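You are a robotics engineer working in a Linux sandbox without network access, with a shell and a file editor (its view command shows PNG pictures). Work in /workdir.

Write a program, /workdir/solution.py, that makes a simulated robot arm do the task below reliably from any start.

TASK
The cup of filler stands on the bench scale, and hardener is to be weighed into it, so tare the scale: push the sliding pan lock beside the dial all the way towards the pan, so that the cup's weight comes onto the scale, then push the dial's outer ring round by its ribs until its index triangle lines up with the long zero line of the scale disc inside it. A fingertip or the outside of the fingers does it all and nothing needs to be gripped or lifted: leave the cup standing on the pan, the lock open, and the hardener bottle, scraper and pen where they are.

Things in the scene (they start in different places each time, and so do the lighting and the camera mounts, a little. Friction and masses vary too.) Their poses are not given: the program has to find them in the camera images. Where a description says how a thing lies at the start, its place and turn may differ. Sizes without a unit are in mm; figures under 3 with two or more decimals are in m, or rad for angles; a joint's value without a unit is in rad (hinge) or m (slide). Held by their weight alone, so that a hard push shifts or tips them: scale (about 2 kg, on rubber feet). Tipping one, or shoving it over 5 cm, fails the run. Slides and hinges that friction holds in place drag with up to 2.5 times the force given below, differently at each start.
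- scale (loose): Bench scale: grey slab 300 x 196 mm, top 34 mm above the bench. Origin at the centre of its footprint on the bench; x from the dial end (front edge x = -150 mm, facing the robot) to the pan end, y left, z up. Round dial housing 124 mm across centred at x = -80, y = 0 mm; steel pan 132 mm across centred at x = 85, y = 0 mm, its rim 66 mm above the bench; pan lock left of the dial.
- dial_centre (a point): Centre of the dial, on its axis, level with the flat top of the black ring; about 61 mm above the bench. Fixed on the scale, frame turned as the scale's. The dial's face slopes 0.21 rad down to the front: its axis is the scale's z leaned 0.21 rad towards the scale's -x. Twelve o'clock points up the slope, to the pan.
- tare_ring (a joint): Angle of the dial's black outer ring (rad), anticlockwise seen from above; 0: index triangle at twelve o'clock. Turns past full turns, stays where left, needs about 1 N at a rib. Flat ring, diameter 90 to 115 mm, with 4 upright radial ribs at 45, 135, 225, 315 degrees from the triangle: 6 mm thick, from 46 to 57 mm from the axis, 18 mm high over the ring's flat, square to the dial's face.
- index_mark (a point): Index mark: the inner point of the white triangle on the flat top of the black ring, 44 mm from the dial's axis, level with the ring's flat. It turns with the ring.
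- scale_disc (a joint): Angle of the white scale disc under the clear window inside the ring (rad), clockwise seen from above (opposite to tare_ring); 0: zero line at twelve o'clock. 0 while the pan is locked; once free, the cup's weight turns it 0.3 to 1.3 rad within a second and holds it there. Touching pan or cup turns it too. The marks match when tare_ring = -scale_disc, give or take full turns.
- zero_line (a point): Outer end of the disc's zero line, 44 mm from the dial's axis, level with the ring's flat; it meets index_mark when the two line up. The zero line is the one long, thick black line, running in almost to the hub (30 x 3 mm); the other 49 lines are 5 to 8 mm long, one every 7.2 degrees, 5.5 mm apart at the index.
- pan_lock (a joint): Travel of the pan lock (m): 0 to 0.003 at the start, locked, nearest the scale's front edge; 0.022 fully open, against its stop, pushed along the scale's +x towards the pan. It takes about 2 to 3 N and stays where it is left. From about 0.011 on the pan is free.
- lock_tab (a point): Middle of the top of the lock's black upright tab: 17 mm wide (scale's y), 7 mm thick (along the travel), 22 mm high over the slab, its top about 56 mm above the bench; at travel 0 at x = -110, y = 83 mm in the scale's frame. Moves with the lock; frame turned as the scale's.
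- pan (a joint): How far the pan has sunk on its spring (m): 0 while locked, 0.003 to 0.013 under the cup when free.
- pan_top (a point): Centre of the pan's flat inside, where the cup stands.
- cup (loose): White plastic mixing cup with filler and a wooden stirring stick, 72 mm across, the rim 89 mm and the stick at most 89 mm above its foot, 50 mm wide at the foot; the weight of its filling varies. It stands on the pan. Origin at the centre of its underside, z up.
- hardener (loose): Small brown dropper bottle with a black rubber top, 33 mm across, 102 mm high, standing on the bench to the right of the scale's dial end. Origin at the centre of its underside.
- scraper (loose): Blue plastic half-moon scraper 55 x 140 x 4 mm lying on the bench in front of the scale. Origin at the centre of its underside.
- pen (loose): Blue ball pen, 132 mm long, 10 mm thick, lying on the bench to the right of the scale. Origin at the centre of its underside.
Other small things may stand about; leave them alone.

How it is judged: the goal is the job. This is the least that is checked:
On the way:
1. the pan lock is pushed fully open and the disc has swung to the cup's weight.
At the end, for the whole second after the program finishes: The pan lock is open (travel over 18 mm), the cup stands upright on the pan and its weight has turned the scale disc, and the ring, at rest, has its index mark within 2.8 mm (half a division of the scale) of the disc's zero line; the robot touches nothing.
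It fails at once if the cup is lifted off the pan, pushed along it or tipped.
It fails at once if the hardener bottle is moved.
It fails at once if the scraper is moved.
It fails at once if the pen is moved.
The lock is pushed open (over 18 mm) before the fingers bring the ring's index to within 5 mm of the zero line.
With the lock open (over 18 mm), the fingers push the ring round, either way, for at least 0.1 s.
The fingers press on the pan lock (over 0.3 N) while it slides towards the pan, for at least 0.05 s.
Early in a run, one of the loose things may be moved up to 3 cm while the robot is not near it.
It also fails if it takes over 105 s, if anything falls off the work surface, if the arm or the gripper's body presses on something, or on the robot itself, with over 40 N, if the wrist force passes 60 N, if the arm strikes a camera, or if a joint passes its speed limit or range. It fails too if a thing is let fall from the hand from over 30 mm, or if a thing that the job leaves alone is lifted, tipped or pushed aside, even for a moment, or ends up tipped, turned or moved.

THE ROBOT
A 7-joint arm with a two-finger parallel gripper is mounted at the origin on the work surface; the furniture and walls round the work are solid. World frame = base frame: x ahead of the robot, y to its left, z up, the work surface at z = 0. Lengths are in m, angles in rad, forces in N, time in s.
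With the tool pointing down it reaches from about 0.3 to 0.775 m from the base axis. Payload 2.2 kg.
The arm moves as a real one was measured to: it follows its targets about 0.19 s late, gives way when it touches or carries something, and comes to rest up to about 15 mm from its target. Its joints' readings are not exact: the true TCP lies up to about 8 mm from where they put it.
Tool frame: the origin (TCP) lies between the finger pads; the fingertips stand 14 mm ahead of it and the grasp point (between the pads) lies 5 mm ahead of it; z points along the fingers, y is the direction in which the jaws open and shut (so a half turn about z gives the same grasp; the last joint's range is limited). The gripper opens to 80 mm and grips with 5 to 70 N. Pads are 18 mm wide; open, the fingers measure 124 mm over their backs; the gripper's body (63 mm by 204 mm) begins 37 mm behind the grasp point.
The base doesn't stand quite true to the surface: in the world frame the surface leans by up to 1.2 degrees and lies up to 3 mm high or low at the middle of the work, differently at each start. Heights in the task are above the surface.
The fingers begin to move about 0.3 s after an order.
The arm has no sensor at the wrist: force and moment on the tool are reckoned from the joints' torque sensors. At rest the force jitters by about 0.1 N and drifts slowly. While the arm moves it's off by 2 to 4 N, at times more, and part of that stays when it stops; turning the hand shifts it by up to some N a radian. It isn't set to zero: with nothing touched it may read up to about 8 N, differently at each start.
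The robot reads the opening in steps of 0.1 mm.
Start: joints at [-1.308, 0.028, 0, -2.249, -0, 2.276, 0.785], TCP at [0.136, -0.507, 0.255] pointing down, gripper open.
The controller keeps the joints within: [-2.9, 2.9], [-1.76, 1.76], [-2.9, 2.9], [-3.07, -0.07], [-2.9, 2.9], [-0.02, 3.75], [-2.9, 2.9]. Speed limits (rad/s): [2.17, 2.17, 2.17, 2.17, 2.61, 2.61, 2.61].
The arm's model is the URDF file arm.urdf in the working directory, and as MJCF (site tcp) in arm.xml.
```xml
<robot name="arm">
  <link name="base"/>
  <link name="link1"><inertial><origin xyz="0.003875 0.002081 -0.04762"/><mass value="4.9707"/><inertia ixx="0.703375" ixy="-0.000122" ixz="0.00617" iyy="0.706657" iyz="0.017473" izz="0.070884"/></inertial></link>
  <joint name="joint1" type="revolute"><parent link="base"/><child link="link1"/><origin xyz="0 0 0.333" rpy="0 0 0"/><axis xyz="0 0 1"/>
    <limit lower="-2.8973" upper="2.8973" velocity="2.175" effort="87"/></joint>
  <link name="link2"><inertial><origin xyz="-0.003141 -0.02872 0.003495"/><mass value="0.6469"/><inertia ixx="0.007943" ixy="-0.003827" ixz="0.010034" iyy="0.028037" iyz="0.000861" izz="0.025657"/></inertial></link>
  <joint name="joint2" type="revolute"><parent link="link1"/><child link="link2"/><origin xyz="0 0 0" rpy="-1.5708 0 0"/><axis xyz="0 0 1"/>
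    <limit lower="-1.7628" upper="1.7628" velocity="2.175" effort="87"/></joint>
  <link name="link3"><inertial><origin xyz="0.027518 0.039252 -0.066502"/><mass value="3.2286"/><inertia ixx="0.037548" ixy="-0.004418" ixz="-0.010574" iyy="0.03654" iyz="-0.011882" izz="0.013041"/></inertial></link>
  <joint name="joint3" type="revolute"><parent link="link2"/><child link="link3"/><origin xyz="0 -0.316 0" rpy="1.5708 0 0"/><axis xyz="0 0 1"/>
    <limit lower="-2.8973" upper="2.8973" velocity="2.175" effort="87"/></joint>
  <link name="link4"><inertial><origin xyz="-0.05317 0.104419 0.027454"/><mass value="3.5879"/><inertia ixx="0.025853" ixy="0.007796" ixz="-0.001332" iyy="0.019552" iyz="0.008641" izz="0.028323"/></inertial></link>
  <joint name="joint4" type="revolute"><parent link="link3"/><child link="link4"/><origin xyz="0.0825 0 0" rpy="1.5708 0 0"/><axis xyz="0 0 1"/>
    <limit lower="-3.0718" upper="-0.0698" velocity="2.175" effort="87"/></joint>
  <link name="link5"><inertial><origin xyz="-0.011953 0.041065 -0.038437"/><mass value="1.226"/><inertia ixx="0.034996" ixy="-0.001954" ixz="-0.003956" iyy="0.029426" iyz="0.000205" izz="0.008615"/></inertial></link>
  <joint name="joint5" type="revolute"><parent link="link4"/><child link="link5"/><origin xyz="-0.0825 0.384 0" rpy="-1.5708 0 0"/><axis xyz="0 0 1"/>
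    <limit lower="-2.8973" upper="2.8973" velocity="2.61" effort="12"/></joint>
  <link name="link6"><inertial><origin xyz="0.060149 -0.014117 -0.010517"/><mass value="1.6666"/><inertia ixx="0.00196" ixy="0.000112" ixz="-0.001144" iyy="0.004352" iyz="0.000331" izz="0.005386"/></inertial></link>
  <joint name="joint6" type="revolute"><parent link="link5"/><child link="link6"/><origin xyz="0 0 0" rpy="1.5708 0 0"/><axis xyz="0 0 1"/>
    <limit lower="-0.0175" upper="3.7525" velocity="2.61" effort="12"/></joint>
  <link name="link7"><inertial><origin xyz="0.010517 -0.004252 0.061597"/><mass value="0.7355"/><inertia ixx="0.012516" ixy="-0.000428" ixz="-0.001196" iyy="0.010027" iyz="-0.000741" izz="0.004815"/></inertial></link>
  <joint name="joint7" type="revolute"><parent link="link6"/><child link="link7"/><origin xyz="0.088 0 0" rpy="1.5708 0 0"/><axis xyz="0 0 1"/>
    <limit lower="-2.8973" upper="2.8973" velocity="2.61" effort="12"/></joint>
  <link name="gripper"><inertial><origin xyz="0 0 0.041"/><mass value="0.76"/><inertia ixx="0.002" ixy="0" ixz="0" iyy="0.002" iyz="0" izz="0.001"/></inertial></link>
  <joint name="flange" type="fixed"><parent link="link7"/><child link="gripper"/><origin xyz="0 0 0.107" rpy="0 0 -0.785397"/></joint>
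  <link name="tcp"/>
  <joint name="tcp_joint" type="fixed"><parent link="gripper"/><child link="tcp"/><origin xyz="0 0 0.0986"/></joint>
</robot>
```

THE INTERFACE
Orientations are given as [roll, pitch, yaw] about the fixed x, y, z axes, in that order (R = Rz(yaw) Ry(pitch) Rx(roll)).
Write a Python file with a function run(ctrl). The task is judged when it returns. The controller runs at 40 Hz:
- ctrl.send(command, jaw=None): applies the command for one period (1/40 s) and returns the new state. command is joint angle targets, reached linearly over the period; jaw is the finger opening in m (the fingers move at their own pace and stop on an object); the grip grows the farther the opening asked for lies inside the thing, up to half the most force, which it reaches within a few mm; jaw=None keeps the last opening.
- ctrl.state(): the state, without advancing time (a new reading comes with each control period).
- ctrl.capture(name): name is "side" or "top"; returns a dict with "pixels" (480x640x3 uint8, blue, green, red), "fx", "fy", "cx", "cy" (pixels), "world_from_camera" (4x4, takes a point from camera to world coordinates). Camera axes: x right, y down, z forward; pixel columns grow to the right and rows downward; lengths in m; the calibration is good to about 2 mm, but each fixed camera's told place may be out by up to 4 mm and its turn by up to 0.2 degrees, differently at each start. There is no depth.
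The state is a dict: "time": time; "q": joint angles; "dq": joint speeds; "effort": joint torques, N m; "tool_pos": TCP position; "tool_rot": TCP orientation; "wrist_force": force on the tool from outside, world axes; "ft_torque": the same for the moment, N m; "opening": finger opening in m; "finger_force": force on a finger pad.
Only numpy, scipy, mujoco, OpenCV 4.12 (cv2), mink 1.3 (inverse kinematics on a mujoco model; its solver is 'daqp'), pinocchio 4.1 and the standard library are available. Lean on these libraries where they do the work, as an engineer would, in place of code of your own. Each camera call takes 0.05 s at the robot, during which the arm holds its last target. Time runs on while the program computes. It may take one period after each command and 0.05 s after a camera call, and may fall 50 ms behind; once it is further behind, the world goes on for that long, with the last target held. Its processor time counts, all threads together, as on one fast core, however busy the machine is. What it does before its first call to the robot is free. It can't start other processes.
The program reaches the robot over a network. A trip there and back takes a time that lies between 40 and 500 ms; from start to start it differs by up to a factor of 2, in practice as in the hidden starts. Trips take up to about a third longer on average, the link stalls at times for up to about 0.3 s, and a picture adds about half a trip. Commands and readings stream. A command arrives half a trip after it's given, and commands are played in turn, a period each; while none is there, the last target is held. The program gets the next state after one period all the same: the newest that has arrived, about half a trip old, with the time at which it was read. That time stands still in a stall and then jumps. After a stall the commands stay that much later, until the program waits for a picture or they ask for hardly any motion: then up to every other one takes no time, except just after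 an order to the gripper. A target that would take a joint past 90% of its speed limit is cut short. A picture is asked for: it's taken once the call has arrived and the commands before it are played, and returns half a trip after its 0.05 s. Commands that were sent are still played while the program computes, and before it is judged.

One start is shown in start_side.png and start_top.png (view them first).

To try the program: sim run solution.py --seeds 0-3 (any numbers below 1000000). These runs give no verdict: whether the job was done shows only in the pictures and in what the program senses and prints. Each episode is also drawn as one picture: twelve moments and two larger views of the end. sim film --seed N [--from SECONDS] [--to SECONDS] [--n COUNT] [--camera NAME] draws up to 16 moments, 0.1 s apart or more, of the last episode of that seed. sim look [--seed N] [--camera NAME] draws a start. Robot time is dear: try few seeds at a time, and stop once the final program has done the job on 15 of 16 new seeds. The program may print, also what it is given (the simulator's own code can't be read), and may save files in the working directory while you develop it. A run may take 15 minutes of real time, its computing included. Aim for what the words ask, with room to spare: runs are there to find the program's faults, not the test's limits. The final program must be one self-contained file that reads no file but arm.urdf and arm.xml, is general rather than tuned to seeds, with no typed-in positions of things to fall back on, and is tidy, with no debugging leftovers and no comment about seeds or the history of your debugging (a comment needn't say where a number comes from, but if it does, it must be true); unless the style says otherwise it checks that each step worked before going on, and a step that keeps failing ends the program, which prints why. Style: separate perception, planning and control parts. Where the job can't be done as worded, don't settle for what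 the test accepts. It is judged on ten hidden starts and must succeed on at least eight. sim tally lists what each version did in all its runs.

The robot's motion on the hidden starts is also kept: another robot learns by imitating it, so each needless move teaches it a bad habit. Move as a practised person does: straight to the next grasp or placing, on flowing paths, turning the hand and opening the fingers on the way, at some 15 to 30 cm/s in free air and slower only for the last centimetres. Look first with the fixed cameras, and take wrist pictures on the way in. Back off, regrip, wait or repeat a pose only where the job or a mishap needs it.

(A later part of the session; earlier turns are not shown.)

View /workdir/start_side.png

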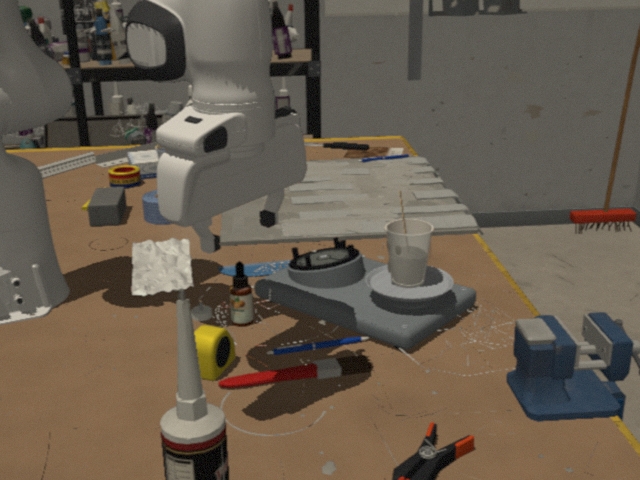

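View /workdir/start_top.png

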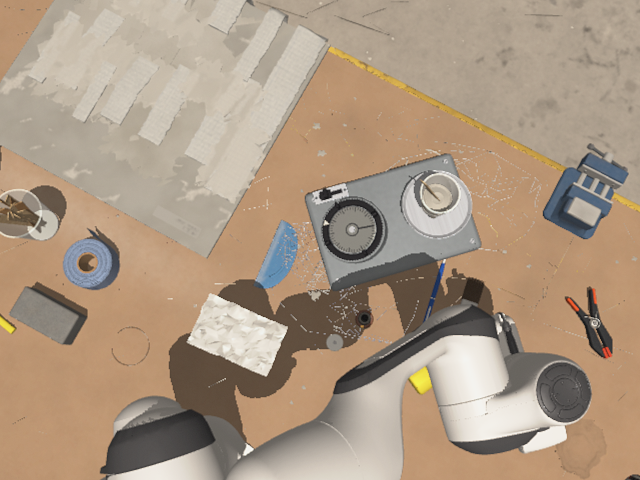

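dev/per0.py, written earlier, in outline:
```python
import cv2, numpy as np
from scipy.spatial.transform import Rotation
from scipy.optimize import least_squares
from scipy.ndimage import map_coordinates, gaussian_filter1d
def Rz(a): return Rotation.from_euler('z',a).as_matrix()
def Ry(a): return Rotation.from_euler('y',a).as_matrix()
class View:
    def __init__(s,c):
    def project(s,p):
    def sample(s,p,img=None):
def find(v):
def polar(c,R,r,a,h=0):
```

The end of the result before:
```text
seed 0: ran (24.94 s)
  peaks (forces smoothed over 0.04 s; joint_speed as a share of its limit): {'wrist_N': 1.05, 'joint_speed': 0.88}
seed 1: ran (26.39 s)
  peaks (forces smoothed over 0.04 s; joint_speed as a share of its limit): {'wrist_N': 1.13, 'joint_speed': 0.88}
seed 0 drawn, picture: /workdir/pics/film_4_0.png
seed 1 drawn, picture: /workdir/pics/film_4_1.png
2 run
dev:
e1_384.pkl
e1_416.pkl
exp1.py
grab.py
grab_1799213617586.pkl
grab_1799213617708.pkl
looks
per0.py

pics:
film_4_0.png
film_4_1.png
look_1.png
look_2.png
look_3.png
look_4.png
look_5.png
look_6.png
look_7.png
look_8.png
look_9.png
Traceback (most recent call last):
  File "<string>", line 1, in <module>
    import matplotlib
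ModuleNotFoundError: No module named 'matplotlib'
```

```bash
cd /workdir; cat > dev/an1.py <<'E'
import pickle,numpy as np,cv2,sys
sys.path.insert(0,'dev'); from per0 import *
np.set_printoptions(precision=1,suppress=True,linewidth=200)
rows=[]
for f in ['dev/e1_384.pkl','dev/e1_416.pkl']:
    d=pickle.load(open(f,'rb')); L=d['log']
    Q=np.array([l[2] for l in L]); print('max dq cmd',np.abs(np.diff(Q,axis=0)).max(0)*40, np.abs(np.diff(Q,axis=0)).argmax(0))
    dq=np.array([l[3]['dq'] for l in L]); print(np.abs(dq).max(0),np.abs(dq).argmax(0))
    for i in range(0,len(L),8):
        p,R,q,s=L[i]; Rm=Rotation.from_euler('xyz',s['tool_rot']).as_matrix(); tip=s['tool_pos']+Rm[:,2]*0.014
        print(i,'%.2f'%s['time'],p*1000,(tip-p)*1000,(s['q']-q)*1000,s['wrist_force'],round(s['opening'],4))
    ims=[]
    for n,i,c,s in d['caps'][2:]:
        v=View(c); Rm=Rotation.from_euler('xyz',s['tool_rot']).as_matrix(); tip=s['tool_pos']+Rm[:,2]*0.014
        print(n,i,s['time'],L[i-1][3]['time'])
        x,y=v.project(d['c']+[0,0.02,0.02]).astype(int)
        im=cv2.resize(v.px[y-80:y+60,x-80:x+60],None,fx=3.4,fy=3.4,interpolation=cv2.INTER_CUBIC)
        cv2.circle(im,tuple(((v.project(tip)-[x-80,y-80]+.5)*3.4).astype(int)),2,(0,0,255),-1); ims.append(im)
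    ims.append(ims[0]*0)
    cv2.imwrite('/tmp/e%s.png'%f[7:10],np.vstack([np.hstack(ims[i*4:i*4+4]) for i in range(3)]))
E
python3 dev/an1.py
```

View /tmp/e384.png

View /workdir/pics/film_4_1.png

```text
max dq cmd [1.4 0.6 2.3 0.7 1.  0.8 1.7] [ 60 198  61  34  56  44  56]
[1.2 0.5 1.9 0.7 0.9 0.8 1.6] [77 87 80 51 69 57 69]
0 0.52 [ 136.3 -506.8  240.4] [-0.3  1.2 -1. ] [-0.1 -0.7  0.1 -3.2  0.   0.   0.4] [ 2.5  2.7 -4.6] 0.0805
8 0.72 [ 138.2 -504.4  239.9] [-2.2 -1.2 -0.4] [-2.4  5.2 -2.1  6.9 -0.6 -8.1 -2.2] [ 2.5  2.7 -4.6] 0.0805
16 0.92 [ 147.3 -492.7  236.9] [-11.3 -12.7   2.3] [-13.7  33.4 -13.3  55.4  -3.4 -47.7 -15.2] [ 2.6  2.7 -4.4] 0.0805
24 1.12 [ 166.6 -468.   230.7] [-28.8 -34.5   5.9] [ -37.9   89.3  -35.5  146.7   -9.4 -128.7  -45.8] [ 2.2  2.4 -4.7] 0.0672
32 1.32 [ 196.2 -429.9  221.1] [-46.5 -62.9   8.2] [ -67.5  151.   -67.4  240.8  -17.1 -208.1  -91.8] [ 1.2  2.2 -4.3] 0.0473
40 1.52 [ 234.2 -381.3  208.8] [-59.8 -86.7  11.7] [ -92.8  175.7 -113.2  290.9  -15.3 -270.7 -153.4] [ 1.6  2.9 -4.9] 0.0273
48 1.72 [ 276.9 -326.4  195. ] [ -67.  -101.    15.4] [ -81.6  149.1 -192.7  278.5   33.  -306.5 -260.6] [ 1.4  3.  -6.4] 0.0073
56 1.92 [ 320.3 -270.8  181. ] [ -67.2 -102.7   17.1] [  67.8   94.  -370.3  202.1  183.5 -296.  -436.7] [ 2.5  2.9 -6.5] 0.0004
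64 2.11 [ 359.8 -220.1  168.2] [-64.1 -95.2  17.5] [ 356.5   95.4 -658.2   94.   273.8 -239.9 -548.8] [ 0.7  3.2 -7.9] 0.0004
72 2.32 [ 391.7 -179.1  157.9] [-51.5 -72.1  16. ] [ 408.9  159.7 -688.3    2.9  108.  -151.4 -399.5] [ 1.4  4.2 -6.4] 0.0004
80 2.51 [ 413.7 -150.9  150.8] [-43.2 -57.   14.8] [ 241.9  190.3 -493.3  -37.9   -7.1  -82.4 -263.8] [ 1.2  1.3 -7.7] 0.0004
88 2.72 [ 425.2 -136.1  147.1] [-26.8 -28.4   6.7] [  81.7  143.2 -224.3  -42.2  -28.8  -31.9 -135.4] [ 1.3  3.6 -8.5] 0.0004
96 2.92 [ 428.4 -132.   146. ] [-14.9  -6.9  -0.4] [ 35.9  74.5 -87.  -25.3 -31.3 -26.  -47.2] [ 2.   3.1 -7.6] 0.0004
104 3.12 [ 428.5 -131.9  143.4] [-7.7  2.8 -0.9] [ 39.4  33.7 -44.3 -11.8 -21.1 -33.7 -13.7] [ 3.1  3.2 -8.3] 0.0004
112 3.32 [ 428.5 -131.9  122.9] [-6.1  3.4 19.3] [ 155.9   57.  -163.7  -16.9  -21.3  -93.5  -40.5] [ 2.5  2.2 -7.7] 0.0004
120 3.52 [ 428.5 -131.9  106.6] [-5.6  4.5 29.2] [ 198.8   89.7 -214.   -25.3  -24.6 -116.7  -58.3] [ 1.1  3.2 -6.5] 0.0004
128 3.72 [ 428.5 -131.9  106. ] [-5.9  5.2 10.7] [ 82.1  62.2 -89.8 -18.5 -23.2 -58.7 -29. ] [ 1.1  2.8 -8.7] 0.0004
136 3.92 [ 428.5 -131.9  106. ] [-7.3  1.6 -1.3] [ 12.9  27.3 -18.2 -10.5 -22.6 -27.4  -9.4] [ 0.8  2.2 -8.1] 0.0004
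144 4.12 [ 428.5 -131.9  106. ] [-6.4  1.5 -2.4] [  8.5  19.  -10.5  -7.2 -21.2 -25.7  -5.5] [ 0.6  2.7 -7.4] 0.0004
152 4.32 [ 428.5 -131.9  106. ] [-5.9  1.6 -2.2] [  8.5  19.  -10.3  -6.3 -21.1 -25.7  -5.4] [ 0.8  3.  -7.5] 0.0004
160 4.52 [ 428.5 -131.9  106. ] [-5.9  1.6 -2.2] [  8.5  19.  -10.3  -6.4 -21.1 -25.7  -5.4] [ 0.7  2.9 -7.6] 0.0004
168 4.72 [ 428.5 -131.9  106. ] [-5.9  1.6 -2.2] [  8.5  19.  -10.3  -6.3 -21.1 -25.7  -5.4] [ 0.7  2.9 -7.5] 0.0004
176 4.92 [ 428.5 -131.9  106. ] [-5.9  1.6 -2.2] [  8.5  19.  -10.3  -6.3 -21.1 -25.7  -5.4] [ 0.8  2.9 -7.5] 0.0004
184 5.68 [ 428.5 -131.9  106. ] [-5.9  1.6 -2.2] [  8.5  18.9 -10.3  -6.4 -21.  -25.7  -5.4] [ 0.8  2.8 -7.5] 0.0004
192 5.89 [ 428.5 -131.9  106. ] [-5.9  1.6 -2.2] [ 24.8 -14.9 -10.6 -11.5  -8.4  -7.5  10.1] [ 0.6  2.8 -7.5] 0.0004
200 6.09 [ 428.5 -131.9  106. ] [-5.9  1.6 -2.2] [  80.4 -116.2  -21.8  -28.8   25.3   53.1   56.4] [ 0.7  3.  -7.7] 0.0004
208 6.29 [ 428.5 -131.9  106. ] [-5.2  0.3 -2.6] [ 129.  -193.1  -43.9  -42.1   47.   109.4   96.3] [ 1.1  3.  -7.7] 0.0004
216 6.49 [ 428.5 -131.9  106. ] [-5.6 -1.4 -5.1] [  92.4 -144.8  -31.4  -28.9   37.3   73.9   71.1] [ 1.1  3.2 -6.9] 0.0004
224 6.69 [ 428.5 -131.9  106. ] [-4.1 -3.2 -3.7] [ 33.  -63.6 -12.2 -13.   21.   31.7  29.4] [ 1.3  3.8 -6.9] 0.0004
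232 6.89 [ 428.5 -131.9  106. ] [-3.3 -2.3 -1.7] [ 16.  -26.8  -9.2 -11.3  16.8  20.9  13.3] [ 0.3  4.1 -7. ] 0.0004
240 7.08 [ 428.5 -131.9  106. ] [-3.1 -0.3 -2.1] [ 15.9 -23.5  -5.9 -11.3  16.8  19.6  13.1] [ 0.2  3.9 -7.4] 0.0004
248 7.28 [ 428.5 -131.9  106. ] [-3.   0.1 -2.3] [ 16.  -23.4  -4.9 -11.3  16.8  19.5  13.1] [ 0.3  4.1 -7.1] 0.0004
256 8.07 [ 428.5 -132.   106. ] [-3.   0.1 -2.3] [ 16.  -23.4  -4.9 -11.3  16.8  19.5  13.1] [ 0.2  4.1 -7.1] 0.0004
264 8.27 [ 423.6 -136.6  105.6] [ 1.8  4.8 -1.9] [ 14.9 -21.4   9.4   1.2  22.2   4.3  19.2] [ 0.2  4.2 -7.1] 0.0004
272 8.47 [ 404.3 -155.   104.2] [21.1 23.1 -0.4] [ 22.6 -11.3  57.3  48.1  43.1 -57.9  46.2] [ 0.3  4.2 -7.1] 0.0004
280 8.67 [ 374.6 -183.3  101.9] [45.  45.9  0.6] [  69.7    9.2   92.9  101.7   70.5 -159.    88.2] [ 0.7  4.5 -7.5] 0.0004
288 8.87 [ 346.6 -210.1   99.7] [51.9 51.1  1.5] [ 143.7   32.9   56.6  101.7   82.5 -207.7  104. ] [ 1.6  4.1 -6.8] 0.0004
296 9.07 [ 331.1 -224.9   98.6] [36.3 36.2  0.3] [ 142.7   38.7   12.7   58.4   68.5 -163.    77.4] [-0.5  0.9 -6.8] 0.0004
304 9.27 [ 328.6 -227.3   98.4] [12.2 14.3 -1.9] [ 61.   24.8   4.8  19.1  37.  -80.7  33.2] [ 0.3  2.6 -5.2] 0.0004
312 9.45 [ 328.6 -227.3   98.4] [ 0.3  3.1 -2.5] [ 12.4  15.6   4.8   4.4  19.  -40.7  10.7] [ 0.6  2.5 -7.1] 0.0004
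320 9.66 [ 328.6 -227.3   98.4] [-1.   1.7 -2.5] [  7.   13.    4.8   2.9  16.3 -34.7   8. ] [ 1.6  2.3 -7.3] 0.0004
328 9.87 [ 328.6 -227.3   98.4] [-1.   1.7 -2.5] [  7.   12.1   4.8   2.9  16.  -34.1   8. ] [ 1.7  2.3 -7.4] 0.0004
336 10.06 [ 328.6 -227.3   98.4] [-1.   1.6 -2.5] [  7.   12.1   4.8   2.9  16.  -34.    8. ] [ 1.8  2.3 -7.2] 0.0004
344 10.86 [ 328.6 -227.2   98.4] [-1.   1.6 -2.5] [  6.7  12.2   4.8   3.   15.9 -34.    7.9] [ 1.7  2.3 -7.1] 0.0004
352 11.06 [ 328.1 -223.    97.5] [-0.5 -2.6 -1.6] [-11.6  16.2   8.2  10.4   8.  -35.8   1.4] [ 1.7  2.1 -7.2] 0.0004
360 11.26 [ 328.3 -213.4   95.8] [ -0.7 -12.2   0.1] [-52.3  24.2  12.9  23.  -10.3 -35.1 -15. ] [ 1.6  2.1 -7.2] 0.0004
368 11.46 [ 331.5 -200.8   93.8] [ -4.4 -20.7   0.9] [-94.7  32.3  13.   25.5 -34.6 -23.3 -40. ] [ 1.6  1.6 -7.6] 0.0004
376 11.66 [ 338.4 -188.4   92.2] [-10.2 -21.   -0.3] [-108.3   34.5    5.9   11.8  -57.7   -2.6  -56.3] [ 0.8  2.6 -6.8] 0.0004
384 11.86 [ 347.9 -178.6   91.4] [-15.  -17.   -0.9] [-88.3  27.5  -7.2 -10.8 -57.   24.4 -54.2] [ 1.6  2.4 -7.7] 0.0004
392 12.05 [ 357.  -172.9   91.3] [-17.1 -11.3  -0.4] [-53.5  17.8 -21.5 -30.6 -46.7  47.5 -44.4] [ 1.9  2.1 -8.1] 0.0004
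400 12.26 [ 362.4 -170.5   91.4] [-16.6  -4.3  -1.5] [-23.3  13.7 -23.2 -37.9 -33.8  45.5 -30.1] [ 0.8  3.3 -7.6] 0.0004
408 12.46 [ 362.9 -170.3   91.4] [-9.  -0.1 -1.4] [-13.4  13.6 -11.8 -22.3 -26.2  26.2 -16.8] [ 0.4  3.5 -7.2] 0.0004
416 12.66 [ 362.9 -170.3   91.4] [-4.5  1.  -0.9] [-12.8  13.6  -5.2 -11.6 -24.1  16.1 -11.4] [ 1.7  3.6 -6.9] 0.0004
424 12.86 [ 362.9 -170.3   91.4] [-4.2  1.  -0.8] [-12.8  13.6  -4.9 -10.8 -24.1  15.2 -11. ] [ 1.4  3.6 -7.2] 0.0004
432 13.06 [ 362.9 -170.3   91.4] [-4.2  1.  -0.9] [-12.8  13.5  -4.9 -10.8 -24.1  15.2 -11. ] [ 1.5  3.6 -7.1] 0.0004
440 13.26 [ 362.9 -170.3   91.4] [-4.2  1.  -0.9] [-12.8  13.6  -4.9 -10.8 -24.1  15.2 -11. ] [ 1.5  3.5 -7.1] 0.0004
448 13.75 [ 363.5 -170.1   91.4] [-4.7  0.8 -0.9] [-12.7  13.4  -5.9 -12.2 -24.4  16.6 -11.6] [ 1.3  3.5 -7. ] 0.0004
456 13.95 [ 366.  -169.3   91.5] [-7.3 -0.  -1. ] [-12.1  12.9 -10.5 -18.4 -25.6  22.8 -14.3] [ 1.3  3.6 -7. ] 0.0004
464 14.15 [ 369.2 -168.5   91.7] [-9.9 -0.5 -1.3] [-10.4  12.1 -14.8 -24.8 -26.1  28.4 -16.2] [ 1.1  3.8 -7.1] 0.0004
472 14.35 [ 371.4 -168.1   91.9] [-9.4 -0.1 -1.3] [ -8.6  11.6 -14.2 -23.9 -25.3  27.  -14.8] [ 1.1  3.4 -7. ] 0.0004
480 14.55 [ 371.7 -168.    91.9] [-6.4  0.7 -1.1] [ -8.4  11.5  -9.4 -16.9 -23.9  20.  -11.5] [ 0.7  2.7 -6.8] 0.0004
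488 14.75 [ 371.7 -168.    91.9] [-4.5  1.2 -0.9] [ -8.4  11.5  -6.6 -12.4 -23.3  15.9  -9.5] [ 0.9  2.7 -7.4] 0.0004
496 14.95 [ 371.7 -168.    91.9] [-4.4  1.2 -0.8] [ -8.4  11.5  -6.4 -12.  -23.3  15.5  -9.3] [ 0.9  2.7 -7.5] 0.0004
504 15.14 [ 371.7 -168.    91.9] [-4.4  1.2 -0.8] [ -8.4  11.5  -6.4 -12.  -23.3  15.4  -9.4] [ 0.9  2.7 -7.4] 0.0004
512 15.35 [ 371.7 -168.    91.9] [-4.4  1.2 -0.8] [ -8.4  11.5  -6.4 -12.  -23.3  15.4  -9.4] [ 0.9  2.6 -7.2] 0.0004
520 15.55 [ 372.2 -167.9   91.9] [-4.9  1.1 -0.9] [ -7.9  11.3  -7.5 -13.4 -23.4  16.7  -9.8] [ 0.9  2.6 -7.4] 0.0004
528 15.75 [ 374.2 -167.6   92.1] [-7.   0.8 -1. ] [ -5.7  10.8 -11.5 -18.7 -23.7  21.4 -11.2] [ 0.9  2.6 -7.4] 0.0004
536 15.95 [ 375.2 -167.5   92.2] [-7.2  1.  -1.1] [ -4.5  10.5 -12.1 -19.5 -23.4  21.6 -11. ] [ 0.7  3.1 -7.4] 0.0004
544 16.15 [ 375.2 -167.5   92.2] [-5.3  1.5 -0.9] [ -4.5  10.5  -9.1 -14.7 -22.7  16.9  -9. ] [ 0.6  3.2 -7.5] 0.0004
552 16.35 [ 375.2 -167.5   92.2] [-4.4  1.7 -0.8] [ -4.5  10.5  -7.9 -12.6 -22.5  15.1  -8.3] [ 0.4  3.2 -7. ] 0.0004
560 16.55 [ 375.2 -167.5   92.2] [-4.4  1.7 -0.8] [ -4.4  10.5  -7.9 -12.6 -22.5  15.   -8.2] [ 0.4  3.3 -7. ] 0.0004
568 16.75 [ 375.2 -167.5   92.2] [-4.4  1.7 -0.8] [ -4.4  10.5  -7.9 -12.6 -22.5  15.   -8.2] [ 0.4  3.2 -7.1] 0.0004
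576 16.94 [ 375.3 -167.5   92.2] [-4.4  1.7 -0.8] [ -4.4  10.5  -8.  -12.6 -22.5  15.   -8.3] [ 0.3  3.1 -7.1] 0.0004
584 17.15 [ 376.  -167.4   92.2] [-5.1  1.6 -0.8] [ -3.4  10.2  -9.5 -14.7 -22.5  16.8  -8.7] [ 0.3  3.  -7.1] 0.0004
592 17.35 [ 376.9 -167.4   92.3] [-6.   1.5 -0.9] [ -2.2   9.9 -11.2 -17.  -22.6  18.6  -9.2] [ 0.5  3.1 -7.2] 0.0004
600 17.55 [ 377.  -167.4   92.3] [-5.4  1.8 -0.9] [ -2.    9.9 -10.2 -15.4 -22.3  16.9  -8.5] [ 0.3  2.4 -7.7] 0.0004
608 17.75 [ 377.  -167.4   92.3] [-4.5  1.9 -0.8] [ -2.    9.9  -9.1 -13.4 -22.   15.   -7.7] [-0.2  2.7 -7.9] 0.0004
616 17.95 [ 377.  -167.4   92.3] [-4.4  2.  -0.7] [ -2.    9.9  -9.  -13.1 -22.   14.8  -7.6] [-0.3  2.8 -7.9] 0.0004
624 18.15 [ 377.  -167.4   92.3] [-4.4  1.9 -0.7] [ -2.    9.9  -9.  -13.1 -22.   14.8  -7.6] [-0.1  2.8 -7.9] 0.0004
632 18.35 [ 377.  -167.4   92.3] [-4.4  2.  -0.7] [ -2.    9.9  -9.  -13.1 -22.   14.8  -7.6] [-0.2  2.7 -7.9] 0.0004
640 18.55 [ 378.8 -167.3   92.5] [-6.1  1.9 -0.9] [  0.6   9.4 -12.5 -17.8 -22.   18.6  -8.5] [-0.2  2.8 -7.8] 0.0004
648 18.75 [ 386.9 -167.6   93.4] [-14.2   2.2  -1.8] [ 16.6   6.4 -29.9 -40.5 -20.9  36.3 -11.3] [-0.3  2.7 -8. ] 0.0004
656 18.95 [ 398.  -170.2   95.1] [-22.5   5.5  -3.2] [ 48.2   1.4 -51.9 -66.5 -15.3  51.4  -8.5] [ 0.5  1.9 -8.1] 0.0004
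664 19.15 [ 407.8 -174.9   97. ] [-23.4  10.9  -4.2] [ 77.   -4.3 -61.4 -74.2  -7.6  50.3   1.5] [ 1.3  2.5 -7.7] 0.0004
672 19.35 [ 413.2 -178.8   98.2] [-17.6  11.1  -3.8] [ 72.4  -8.  -50.8 -59.1  -2.5  39.    6.7] [ 0.   2.7 -8.6] 0.0004
680 19.55 [ 413.7 -179.2   98.4] [-8.9  5.8 -2.2] [ 38.5  -8.4 -26.4 -30.8  -2.   24.    7.2] [ 1.7  3.6 -7.4] 0.0004
688 19.75 [ 413.7 -179.2   98.4] [-4.4  2.1 -1.3] [ 17.1  -8.4 -12.4 -15.4  -2.   17.1   7.2] [ 1.7  3.9 -6.3] 0.0004
696 19.94 [ 413.7 -179.2   98.4] [-4.   2.  -1.3] [ 14.7  -8.4 -10.1 -13.9  -2.   16.5   7.2] [ 1.5  3.9 -6.3] 0.0004
704 20.15 [ 413.7 -179.2   98.4] [-4.   2.3 -1.5] [ 14.7  -8.4  -9.5 -13.9  -2.   16.4   7.2] [ 1.7  4.  -6.1] 0.0004
712 20.35 [ 413.7 -179.2   98.4] [-3.9  2.3 -1.5] [ 14.7  -8.4  -9.5 -13.9  -2.   16.4   7.2] [ 1.6  4.1 -6.1] 0.0004
720 21.12 [ 415.  -180.3   98.7] [-5.2  3.4 -1.8] [ 21.9  -9.4 -13.8 -18.6  -0.5  18.8   8.7] [ 1.6  4.2 -6.2] 0.0004
728 21.32 [ 420.6 -186.3  100.4] [-10.9   9.4  -3.5] [ 57.3 -14.5 -33.5 -39.8   6.8  29.1  16.9] [ 1.5  4.3 -6.3] 0.0004
736 21.52 [ 426.7 -196.1  102.9] [-14.9  17.6  -5.8] [ 98.3 -22.2 -51.7 -58.5  18.   35.8  31.4] [ 1.5  4.7 -6.8] 0.0004
744 21.71 [ 430.2 -206.6  105.2] [-13.   21.8  -7. ] [115.1 -30.  -53.8 -58.2  29.6  33.2  45.2] [ 1.5  4.4 -7.9] 0.0004
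752 21.91 [ 431.2 -213.3  106.5] [-8.1 17.4 -6.5] [ 94.  -35.  -39.6 -41.3  34.7  27.   40.7] [ 1.9  3.7 -6.3] 0.0004
760 22.12 [ 431.3 -213.9  106.7] [-4.9  6.1 -5. ] [ 46.6 -35.3 -19.6 -20.6  25.1  24.3  26.9] [ 1.2  3.6 -6.8] 0.0004
768 22.32 [ 431.3 -213.9  106.7] [-4.   0.2 -4.2] [ 21.6 -33.4 -10.  -11.7  19.2  24.   18.6] [ 1.   3.7 -7.1] 0.0004
776 22.52 [ 431.3 -213.9  106.7] [-3.6  0.5 -4.3] [ 19.5 -32.2  -7.7 -11.   18.8  23.5  17.8] [ 1.2  4.2 -7.1] 0.0004
784 22.72 [ 431.3 -213.9  106.7] [-3.5  0.9 -4.4] [ 19.5 -32.2  -6.8 -10.9  18.8  23.4  17.8] [ 1.2  3.6 -7.2] 0.0004
792 22.92 [ 431.3 -213.9  106.7] [-3.5  0.9 -4.4] [ 19.5 -32.2  -6.8 -11.   18.8  23.4  17.8] [ 1.2  3.7 -7.3] 0.0004
top 184 5.3917 5.0917
side 184 5.6583 5.0917
top 256 7.75 7.4667
side 256 8.0417 7.4667
top 344 10.5417 10.2417
side 344 10.8333 10.2417
top 444 13.625 13.3333
top 716 20.7083 20.425
side 716 20.9917 20.425
top 796 23.2917 22.9917
side 796 23.5667 22.9917
max dq cmd [1.4 0.5 2.3 0.7 1.2 0.8 2. ] [ 60 198  60  33  56  41  56]
[1.2 0.4 1.9 0.7 1.1 0.8 1.9] [80 90 83 52 72 58 71]
0 0.71 [ 136.3 -506.8  240.4] [-0.3  1.2 -1. ] [-0.1 -0.7  0.1 -3.3  0.   0.   0.4] [-0.1 -4.  -1.3] 0.0805
8 0.91 [ 138.4 -504.2  239.9] [-2.4 -1.4 -0.4] [-2.6  5.5 -2.4  7.3 -0.4 -8.2 -3.1] [-0.1 -3.9 -1.3] 0.0805
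16 1.11 [ 148.7 -491.6  236.9] [-12.7 -13.9   2.5] [-15.4  35.3 -15.   58.   -2.5 -48.2 -21.1] [-0.2 -3.9 -1.2] 0.0805
24 1.30 [ 170.4 -464.9  230.7] [-34.  -39.3   7.5] [ -43.6   93.7  -43.2  156.1   -6.6 -131.2  -63. ] [-0.4 -4.  -0.1] 0.075
32 1.51 [ 203.8 -423.9  221.1] [-58.9 -73.3  11.1] [ -81.8  165.   -86.   268.4   -9.7 -231.  -133.1] [-0.8 -4.8  0.2] 0.0549
40 1.71 [ 246.5 -371.4  208.8] [ -78.9 -105.2   15. ] [-113.3  199.2 -149.9  332.2    3.  -306.3 -228.4] [-0.  -4.6 -1. ] 0.0349
48 1.90 [ 294.7 -312.2  195. ] [ -92.7 -128.3   20. ] [ -97.4  173.  -261.6  321.9   77.3 -350.8 -385.8] [ 0.4 -4.8 -0.6] 0.0157
56 2.10 [ 343.5 -252.2  181. ] [ -95.8 -134.9   22.6] [  76.4  106.4 -476.4  220.3  270.5 -325.8 -616.2] [ 0.1 -3.3 -2.1] 0.0007
64 2.30 [ 388.  -197.5  168.2] [ -91.5 -126.2   22.8] [ 384.1   89.7 -768.8   68.3  407.3 -229.7 -759.6] [-0.2 -1.7 -0.7] 0.0004
72 2.51 [ 424.  -153.2  157.9] [ -76.8 -100.    20.7] [ 492.6  151.3 -829.4  -51.9  241.  -117.4 -588. ] [-0.8 -0.5 -1.5] 0.0004
80 2.71 [ 448.7 -122.8  150.8] [-65.4 -76.4  17.3] [ 340.1  193.5 -624.9 -103.7   42.4  -43.7 -353.1] [-0.4 -0.8 -0.5] 0.0004
88 2.89 [ 461.6 -106.9  147.1] [-47.2 -50.7  11.9] [ 157.4  174.4 -353.3  -98.5  -21.    -5.4 -196.1] [-0.8 -1.4 -0. ] 0.0004
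96 3.11 [ 465.3 -102.5  146. ] [-22.2 -16.3   4.1] [  56.9   96.7 -130.   -53.9  -25.9   -1.8  -72.4] [ 0.1 -0.5 -0.6] 0.0004
104 3.31 [ 465.3 -102.4  143.4] [-10.4   0.2   1.3] [ 41.5  45.2 -55.7 -26.8 -24.   -8.7 -19.9] [-0.  -0.6 -0.4] 0.0004
112 3.51 [ 465.3 -102.4  122.9] [-6.1  3.5 20.5] [ 131.2   66.6 -138.8  -22.4  -29.4  -63.2  -32.3] [-0.3 -0.2 -0. ] 0.0004
120 3.69 [ 465.3 -102.4  106.6] [-6.   2.8 35.2] [ 187.9  103.8 -204.3  -27.8  -38.5 -104.5  -51. ] [-0.1 -0.5  0. ] 0.0004
128 3.90 [ 465.3 -102.4  106. ] [-6.4  4.7 20.8] [ 110.9   88.1 -120.   -21.5  -31.8  -78.2  -34.2] [-0.6  0.2  0.3] 0.0004
136 4.10 [ 465.3 -102.4  106. ] [-7.6  2.5  3. ] [ 26.   43.1 -29.3 -15.  -23.5 -33.4 -12.6] [-0.4  0.4 -2.1] 0.0004
144 4.31 [ 465.3 -102.4  106. ] [-7.5  0.6 -1.5] [  9.8  19.7  -9.3 -10.5 -20.3 -23.9  -4.5] [-0.3 -0.2 -1.3] 0.0004
152 4.51 [ 465.3 -102.4  106. ] [-6.6  1.  -1.3] [  9.8  18.5  -8.5  -8.5 -19.9 -23.9  -4. ] [-0.8 -0.6 -1.6] 0.0004
160 4.71 [ 465.3 -102.4  106. ] [-6.5  1.1 -1.2] [  9.8  18.5  -8.5  -8.3 -19.9 -23.9  -3.9] [-0.9 -0.5 -1.6] 0.0004
168 4.90 [ 465.3 -102.4  106. ] [-6.5  1.1 -1.2] [  9.8  18.5  -8.5  -8.4 -19.9 -23.9  -4. ] [-1.  -0.4 -1.4] 0.0004
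176 5.11 [ 465.3 -102.4  106. ] [-6.5  1.1 -1.2] [  9.8  18.5  -8.5  -8.4 -19.9 -23.9  -4. ] [-0.9 -0.5 -1.4] 0.0004
184 6.10 [ 465.3 -102.4  106. ] [-6.5  1.1 -1.2] [  9.8  18.4  -8.6  -8.4 -19.9 -23.9  -3.9] [-1.  -0.4 -1.3] 0.0004
192 6.30 [ 465.3 -102.4  106. ] [-6.5  1.1 -1.2] [ 33.3 -14.8 -19.7 -12.6 -14.  -10.3  13.8] [-1.  -0.5 -1.4] 0.0004
200 6.51 [ 465.3 -102.4  106. ] [-6.5  1.1 -1.2] [ 116.7 -112.3  -69.1  -26.9   -3.3   35.1   70.4] [-1.  -0.5 -1.4] 0.0004
208 6.71 [ 465.3 -102.4  106. ] [-5.9  0.4 -2.4] [ 199.  -189.8 -129.8  -37.    -9.9   78.9  128.5] [-1.3 -0.2 -0.7] 0.0004
216 6.89 [ 465.3 -102.4  106. ] [-5.2 -0.1 -6.7] [ 162.7 -169.2 -105.8  -29.7  -14.2   80.9  121. ] [-0.3 -0.1 -0.9] 0.0004
224 7.10 [ 465.3 -102.4  106. ] [-4.4 -3.1 -8.1] [ 60.6 -87.9 -40.5 -12.8 -14.2  44.9  62.5] [ 0.8 -1.5 -0.7] 0.0004
232 7.30 [ 465.3 -102.4  106. ] [-2.9 -4.3 -4. ] [ 14.  -34.3 -15.9  -8.1 -14.2  27.5  29.9] [-0.1 -2.3 -0.6] 0.0004
240 7.50 [ 465.3 -102.4  106. ] [-2.4 -1.5 -3.1] [ 11.6 -22.7 -11.3  -8.1 -14.2  22.8  27. ] [-0.8 -1.9 -0. ] 0.0004
248 7.71 [ 465.3 -102.4  106. ] [-2.4 -0.4 -3.6] [ 11.6 -22.7  -8.9  -8.1 -14.2  22.3  27. ] [-0.4 -2.  -0. ] 0.0004
256 8.69 [ 465.3 -102.4  106. ] [-2.4 -0.4 -3.6] [ 11.6 -22.7  -8.8  -8.1 -14.2  22.3  27. ] [-0.5 -2.2  0.2] 0.0004
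264 8.88 [ 460.2 -106.8  105.6] [ 2.7  4.  -3.2] [  1.  -22.1  13.2   6.7  -4.2   8.   26.8] [-0.5 -2.2  0.2] 0.0004
272 9.09 [ 440.  -124.1  104.2] [22.9 21.4 -1.7] [-35.2 -14.1  96.5  63.2  30.3 -51.   31.5] [-0.5 -2.2  0.1] 0.0004
280 9.30 [ 408.9 -150.9  101.9] [52.  46.2 -0. ] [ -60.9   12.8  197.5  139.7   69.3 -150.4   54.7] [ 0.2  0.1 -0. ] 0.0004
288 9.50 [ 379.5 -176.2   99.7] [64.7 52.8  1.6] [ -25.6   49.4  202.4  168.    84.9 -230.7   73.9] [ 1.8 -1.9  0.1] 0.0004
296 9.69 [ 363.2 -190.2   98.6] [51.6 41.6  1.5] [  24.1   69.7  124.9  123.6   62.2 -208.    70. ] [ 2.  -0.6  0.8] 0.0004
304 9.90 [ 360.6 -192.4   98.4] [21.2 20.2 -1.1] [  28.3   51.1   45.4   49.4   34.9 -114.6   35.9] [-1.8 -1.5 -1. ] 0.0004
312 10.10 [ 360.6 -192.4   98.4] [ 3.   7.7 -3.2] [ 10.1  24.7  18.7  10.3  21.9 -50.7  14.8] [-0.  -2.4 -0.5] 0.0004
320 10.30 [ 360.6 -192.4   98.4] [-0.7  4.2 -3.7] [  3.6  12.6  16.3   3.5  19.5 -35.1  11.2] [ 1.4 -2.3 -0.5] 0.0004
328 10.49 [ 360.6 -192.4   98.4] [-0.7  4.  -3.7] [  3.6  10.5  16.3   3.5  19.4 -33.6  11.2] [ 1.3 -2.2 -0.2] 0.0004
336 10.70 [ 360.6 -192.4   98.4] [-0.7  4.  -3.7] [  3.6  10.5  16.3   3.5  19.4 -33.6  11.2] [ 1.5 -2.2 -0.1] 0.0004
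344 11.70 [ 360.6 -192.3   98.4] [-0.7  3.9 -3.7] [  3.3  10.6  16.3   3.6  19.3 -33.6  11.1] [ 1.5 -2.3 -0.1] 0.0004
352 11.91 [ 360.3 -188.1   97.5] [-0.4 -0.4 -2.8] [-13.6  13.8  18.6   8.8  13.3 -32.7   3.3] [ 1.5 -2.2 -0.2] 0.0004
360 12.11 [ 361.1 -178.5   95.8] [-1.1 -9.9 -1.1] [-48.9  19.5  19.7  16.4  -0.5 -26.7 -14.9] [ 1.4 -2.3 -0.2] 0.0004
368 12.31 [ 364.8 -166.1   93.8] [ -5.  -21.7   0.8] [-86.8  23.8  12.9  16.3 -18.2 -10.4 -39.9] [ 1.4 -2.7  0.3] 0.0004
376 12.51 [ 372.4 -154.    92.2] [-12.1 -26.    0.8] [-94.5  24.5  -4.6  -1.4 -35.3  14.8 -63.3] [ 0.4 -2.3  1.7] 0.0004
384 12.71 [ 382.4 -144.8   91.4] [-18.5 -21.8   0.3] [-65.9  19.2 -29.9 -28.3 -47.7  43.4 -58.4] [-0.4 -1.1  1.4] 0.0004
392 12.91 [ 391.8 -139.5   91.3] [-22.6 -14.8  -0. ] [-23.5  11.4 -52.1 -52.1 -44.8  64.7 -43.8] [ 0.2 -1.5  0. ] 0.0004
400 13.11 [ 397.3 -137.5   91.4] [-21.4  -7.   -1.7] [  1.4   8.9 -47.5 -54.8 -33.6  57.3 -28. ] [ 0.  -1.7  0.2] 0.0004
408 13.30 [ 397.9 -137.3   91.4] [-12.5  -1.8  -1.5] [  3.    8.6 -26.9 -33.5 -25.7  35.  -15. ] [ 0.2 -1.1  0.6] 0.0004
416 13.50 [ 397.9 -137.3   91.4] [-5.6  1.6 -0.9] [  3.    8.7 -13.  -16.8 -21.1  18.5  -7.4] [ 0.7 -0.9  1.4] 0.0004
424 13.69 [ 397.9 -137.3   91.4] [-4.1  2.2 -0.7] [  3.    8.7 -10.3 -13.2 -20.4  15.   -5.8] [ 0.7 -1.3  0.7] 0.0004
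432 13.91 [ 397.9 -137.3   91.4] [-4.2  2.2 -0.8] [  3.    8.6 -10.3 -13.2 -20.4  14.8  -5.8] [ 0.8 -1.3  0.6] 0.0004
440 14.10 [ 397.9 -137.3   91.4] [-4.2  2.2 -0.7] [  3.    8.7 -10.3 -13.2 -20.4  14.8  -5.8] [ 0.6 -1.2  0.6] 0.0004
448 14.71 [ 398.4 -137.1   91.4] [-4.8  2.1 -0.8] [  4.    8.4 -11.9 -14.7 -20.6  16.1  -6.1] [ 0.8 -1.2  0.5] 0.0004
456 14.92 [ 401.  -136.5   91.5] [-7.4  1.4 -0.9] [  9.    7.3 -19.3 -21.9 -21.6  22.   -7.4] [ 0.8 -1.1  0.5] 0.0004
464 15.11 [ 404.3 -135.8   91.7] [-10.5   0.8  -1.1] [ 16.    5.9 -28.1 -30.6 -22.4  28.6  -8.4] [ 0.6 -1.7  0.6] 0.0004
472 15.31 [ 406.5 -135.5   91.9] [-10.7   1.6  -1.1] [ 21.2   4.9 -30.1 -31.9 -21.1  27.9  -6.9] [ 0.4 -1.2 -0.2] 0.0004
480 15.52 [ 406.7 -135.5   91.9] [-7.5  2.7 -0.9] [ 18.3   4.8 -22.3 -23.5 -19.3  20.6  -4.5] [ 0.8 -1.8 -0.1] 0.0004
488 15.72 [ 406.7 -135.5   91.9] [-5.   2.8 -0.7] [ 12.6   4.8 -15.5 -16.5 -18.8  15.9  -3.7] [ 0.3 -1.8 -0.5] 0.0004
496 15.91 [ 406.7 -135.5   91.9] [-4.5  2.6 -0.6] [ 10.7   4.8 -13.9 -14.8 -18.8  15.1  -3.7] [-0.2 -1.5 -0.7] 0.0004
504 16.11 [ 406.7 -135.5   91.9] [-4.5  2.7 -0.7] [ 10.6   4.8 -13.7 -14.8 -18.8  15.   -3.7] [-0.3 -1.9 -0.5] 0.0004
512 16.32 [ 406.7 -135.5   91.9] [-4.5  2.7 -0.7] [ 10.6   4.8 -13.7 -14.8 -18.8  15.   -3.7] [-0.3 -1.6 -0.6] 0.0004
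520 16.51 [ 407.3 -135.4   91.9] [-5.1  2.6 -0.7] [ 12.    4.6 -15.3 -16.5 -19.   16.2  -3.8] [-0.4 -1.8 -0.6] 0.0004
528 16.72 [ 409.3 -135.2   92.1] [-7.1  2.4 -0.9] [ 17.2   3.7 -21.3 -22.3 -19.4  20.5  -4. ] [-0.3 -1.7 -0.6] 0.0004
536 16.91 [ 410.3 -135.1   92.2] [-7.9  2.4 -1. ] [ 19.2   3.2 -23.3 -24.5 -19.6  22.   -3.9] [-0.5 -1.8 -0.8] 0.0004
544 17.11 [ 410.3 -135.1   92.2] [-6.2  2.6 -0.9] [ 15.2   3.2 -18.2 -19.7 -19.   18.5  -3.4] [-0.6 -1.8 -0.4] 0.0004
552 17.32 [ 410.3 -135.1   92.2] [-4.7  2.5 -0.7] [ 11.4   3.2 -14.2 -15.2 -18.8  15.8  -3.2] [-0.5 -1.3 -0.2] 0.0004
560 17.51 [ 410.3 -135.1   92.2] [-4.5  2.5 -0.7] [ 10.9   3.2 -13.7 -14.8 -18.8  15.6  -3.2] [-0.5 -1.3 -0.4] 0.0004
568 17.72 [ 410.3 -135.1   92.2] [-4.5  2.5 -0.7] [ 10.8   3.2 -13.6 -14.8 -18.8  15.6  -3.2] [-0.5 -1.2 -0.4] 0.0004
576 17.92 [ 410.3 -135.1   92.2] [-4.5  2.5 -0.7] [ 10.9   3.2 -13.6 -14.9 -18.8  15.6  -3.2] [-0.4 -1.2 -0.3] 0.0004
584 18.12 [ 411.1 -135.1   92.2] [-5.3  2.4 -0.8] [ 13.    2.9 -15.9 -17.1 -18.9  17.2  -3.2] [-0.5 -1.3 -0.3] 0.0004
592 18.32 [ 412.  -135.1   92.3] [-6.2  2.4 -0.9] [ 15.6   2.4 -18.6 -19.7 -19.1  19.   -3.1] [-0.6 -1.3 -0.3] 0.0004
600 18.52 [ 412.1 -135.1   92.3] [-5.9  2.5 -0.9] [ 14.5   2.4 -17.2 -18.7 -19.   18.2  -3. ] [-0.7 -1.2 -0.2] 0.0004
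608 18.71 [ 412.1 -135.1   92.3] [-5.   2.4 -0.9] [ 12.1   2.4 -14.6 -16.  -18.8  16.5  -2.9] [-0.4 -1.5 -0.3] 0.0004
616 18.91 [ 412.1 -135.1   92.3] [-4.6  2.4 -0.8] [ 11.1   2.4 -13.7 -14.9 -18.8  15.9  -2.9] [-0.3 -1.7 -0.5] 0.0004
624 19.12 [ 412.1 -135.1   92.3] [-4.6  2.4 -0.8] [ 11.    2.4 -13.6 -14.9 -18.8  15.9  -2.9] [-0.4 -1.7 -0.5] 0.0004
632 19.32 [ 412.1 -135.1   92.3] [-4.6  2.4 -0.8] [ 11.    2.4 -13.6 -14.9 -18.8  15.9  -2.9] [-0.3 -1.8 -0.4] 0.0004
640 19.52 [ 413.8 -135.1   92.5] [-6.3  2.4 -1. ] [ 16.    1.6 -18.7 -19.9 -19.   19.4  -2.7] [-0.3 -1.9 -0.4] 0.0004
648 19.72 [ 421.9 -135.8   93.4] [-14.4   3.1  -1.9] [ 42.7  -2.1 -43.8 -44.  -19.8  35.3  -0.2] [-0.4 -1.7 -0.3] 0.0004
656 19.91 [ 432.9 -139.    95.1] [-24.4   6.4  -3.6] [ 83.3  -7.5 -75.6 -74.9 -19.3  52.9   8. ] [-0.4 -2.  -0.4] 0.0004
664 20.12 [ 442.4 -144.2   97. ] [-27.2  11.1  -5.2] [108.9 -12.6 -86.9 -85.4 -16.8  55.6  20.3] [-0.6 -1.8 -0.9] 0.0004
672 20.31 [ 447.6 -148.4   98.2] [-22.1  12.4  -5.3] [101.1 -15.7 -73.8 -71.2 -15.8  45.9  29.7] [-0.3 -1.7 -1.8] 0.0004
680 20.52 [ 448.1 -148.8   98.4] [-11.8   7.3  -3.9] [ 56.2 -15.9 -39.8 -38.3 -15.7  30.4  30.7] [ 0.3 -1.8 -0.9] 0.0004
688 20.72 [ 448.1 -148.8   98.4] [-5.4  2.4 -2.8] [ 22.7 -15.9 -17.4 -17.  -15.7  22.2  29.5] [ 0.4 -3.4  0.8] 0.0004
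696 20.92 [ 448.1 -148.8   98.4] [-4.   1.1 -2.6] [ 14.2 -15.9 -11.8 -12.1 -15.7  20.7  28.6] [-0.2 -3.5  0.4] 0.0004
704 21.11 [ 448.1 -148.8   98.4] [-3.9  1.7 -2.9] [ 14.2 -15.9 -10.6 -12.  -15.7  20.5  28.6] [ 0.1 -3.8  0.4] 0.0004
712 21.32 [ 448.1 -148.8   98.4] [-3.9  1.7 -2.9] [ 14.2 -16.  -10.5 -12.1 -15.7  20.5  28.6] [ 0.2 -3.8  0.5] 0.0004
720 22.31 [ 449.3 -150.    98.7] [-5.2  2.9 -3.2] [ 21.9 -16.7 -15.3 -16.4 -15.4  22.3  31.2] [ 0.3 -3.8  0.4] 0.0004
728 22.52 [ 454.6 -156.3  100.4] [-10.5   9.2  -4.9] [ 58.9 -20.6 -36.9 -35.6 -13.9  29.8  45. ] [ 0.2 -3.8  0.5] 0.0004
736 22.71 [ 460.2 -166.4  102.9] [-15.4  18.8  -7.4] [105.8 -26.3 -60.1 -55.8 -10.8  35.1  65.8] [ 0.2 -3.2  0.3] 0.0004
744 22.91 [ 463.2 -177.   105.2] [-14.1  24.5  -8.9] [122.5 -32.  -62.1 -55.9  -6.7  31.7  77.3] [ 1.  -2.1  0.7] 0.0004
752 23.11 [ 463.8 -183.7  106.5] [-8.9 20.5 -8.4] [ 98.8 -35.7 -46.1 -39.   -3.5  26.1  69.5] [-0.2 -0.6  1.2] 0.0004
760 23.31 [ 463.9 -184.4  106.7] [-5.   9.1 -6.7] [ 52.9 -35.6 -26.1 -20.2  -3.1  25.   47.4] [ 1.  -1.4  0.8] 0.0004
768 23.52 [ 463.9 -184.4  106.7] [-3.8  0.9 -5.3] [ 22.  -32.5 -14.7 -10.6  -3.1  25.   30.3] [ 1.  -1.1  0.3] 0.0004
776 23.72 [ 463.9 -184.4  106.7] [-3.5 -0.  -4.9] [ 16.5 -30.2 -11.9  -9.3  -3.1  25.   26.9] [ 0.9 -0.7  0.2] 0.0004
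784 23.90 [ 463.9 -184.4  106.7] [-3.4  0.7 -5.2] [ 16.5 -30.1 -10.4  -9.3  -3.1  25.   26.9] [ 1.2 -1.   0.1] 0.0004
792 24.12 [ 463.9 -184.4  106.7] [-3.4  0.8 -5.2] [ 16.5 -30.1 -10.3  -9.3  -3.1  25.   26.9] [ 1.2 -0.9  0. ] 0.0004
top 184 5.6833 5.2833
side 184 6.0667 5.2833
top 256 8.2833 7.875
side 256 8.675 7.875
top 344 11.275 10.8667
side 344 11.6833 10.8667
top 444 14.5833 14.1833
top 716 21.8 21.3833
side 716 22.1833 21.3833
top 796 24.6 24.1833
side 796 24.9833 24.1833
```

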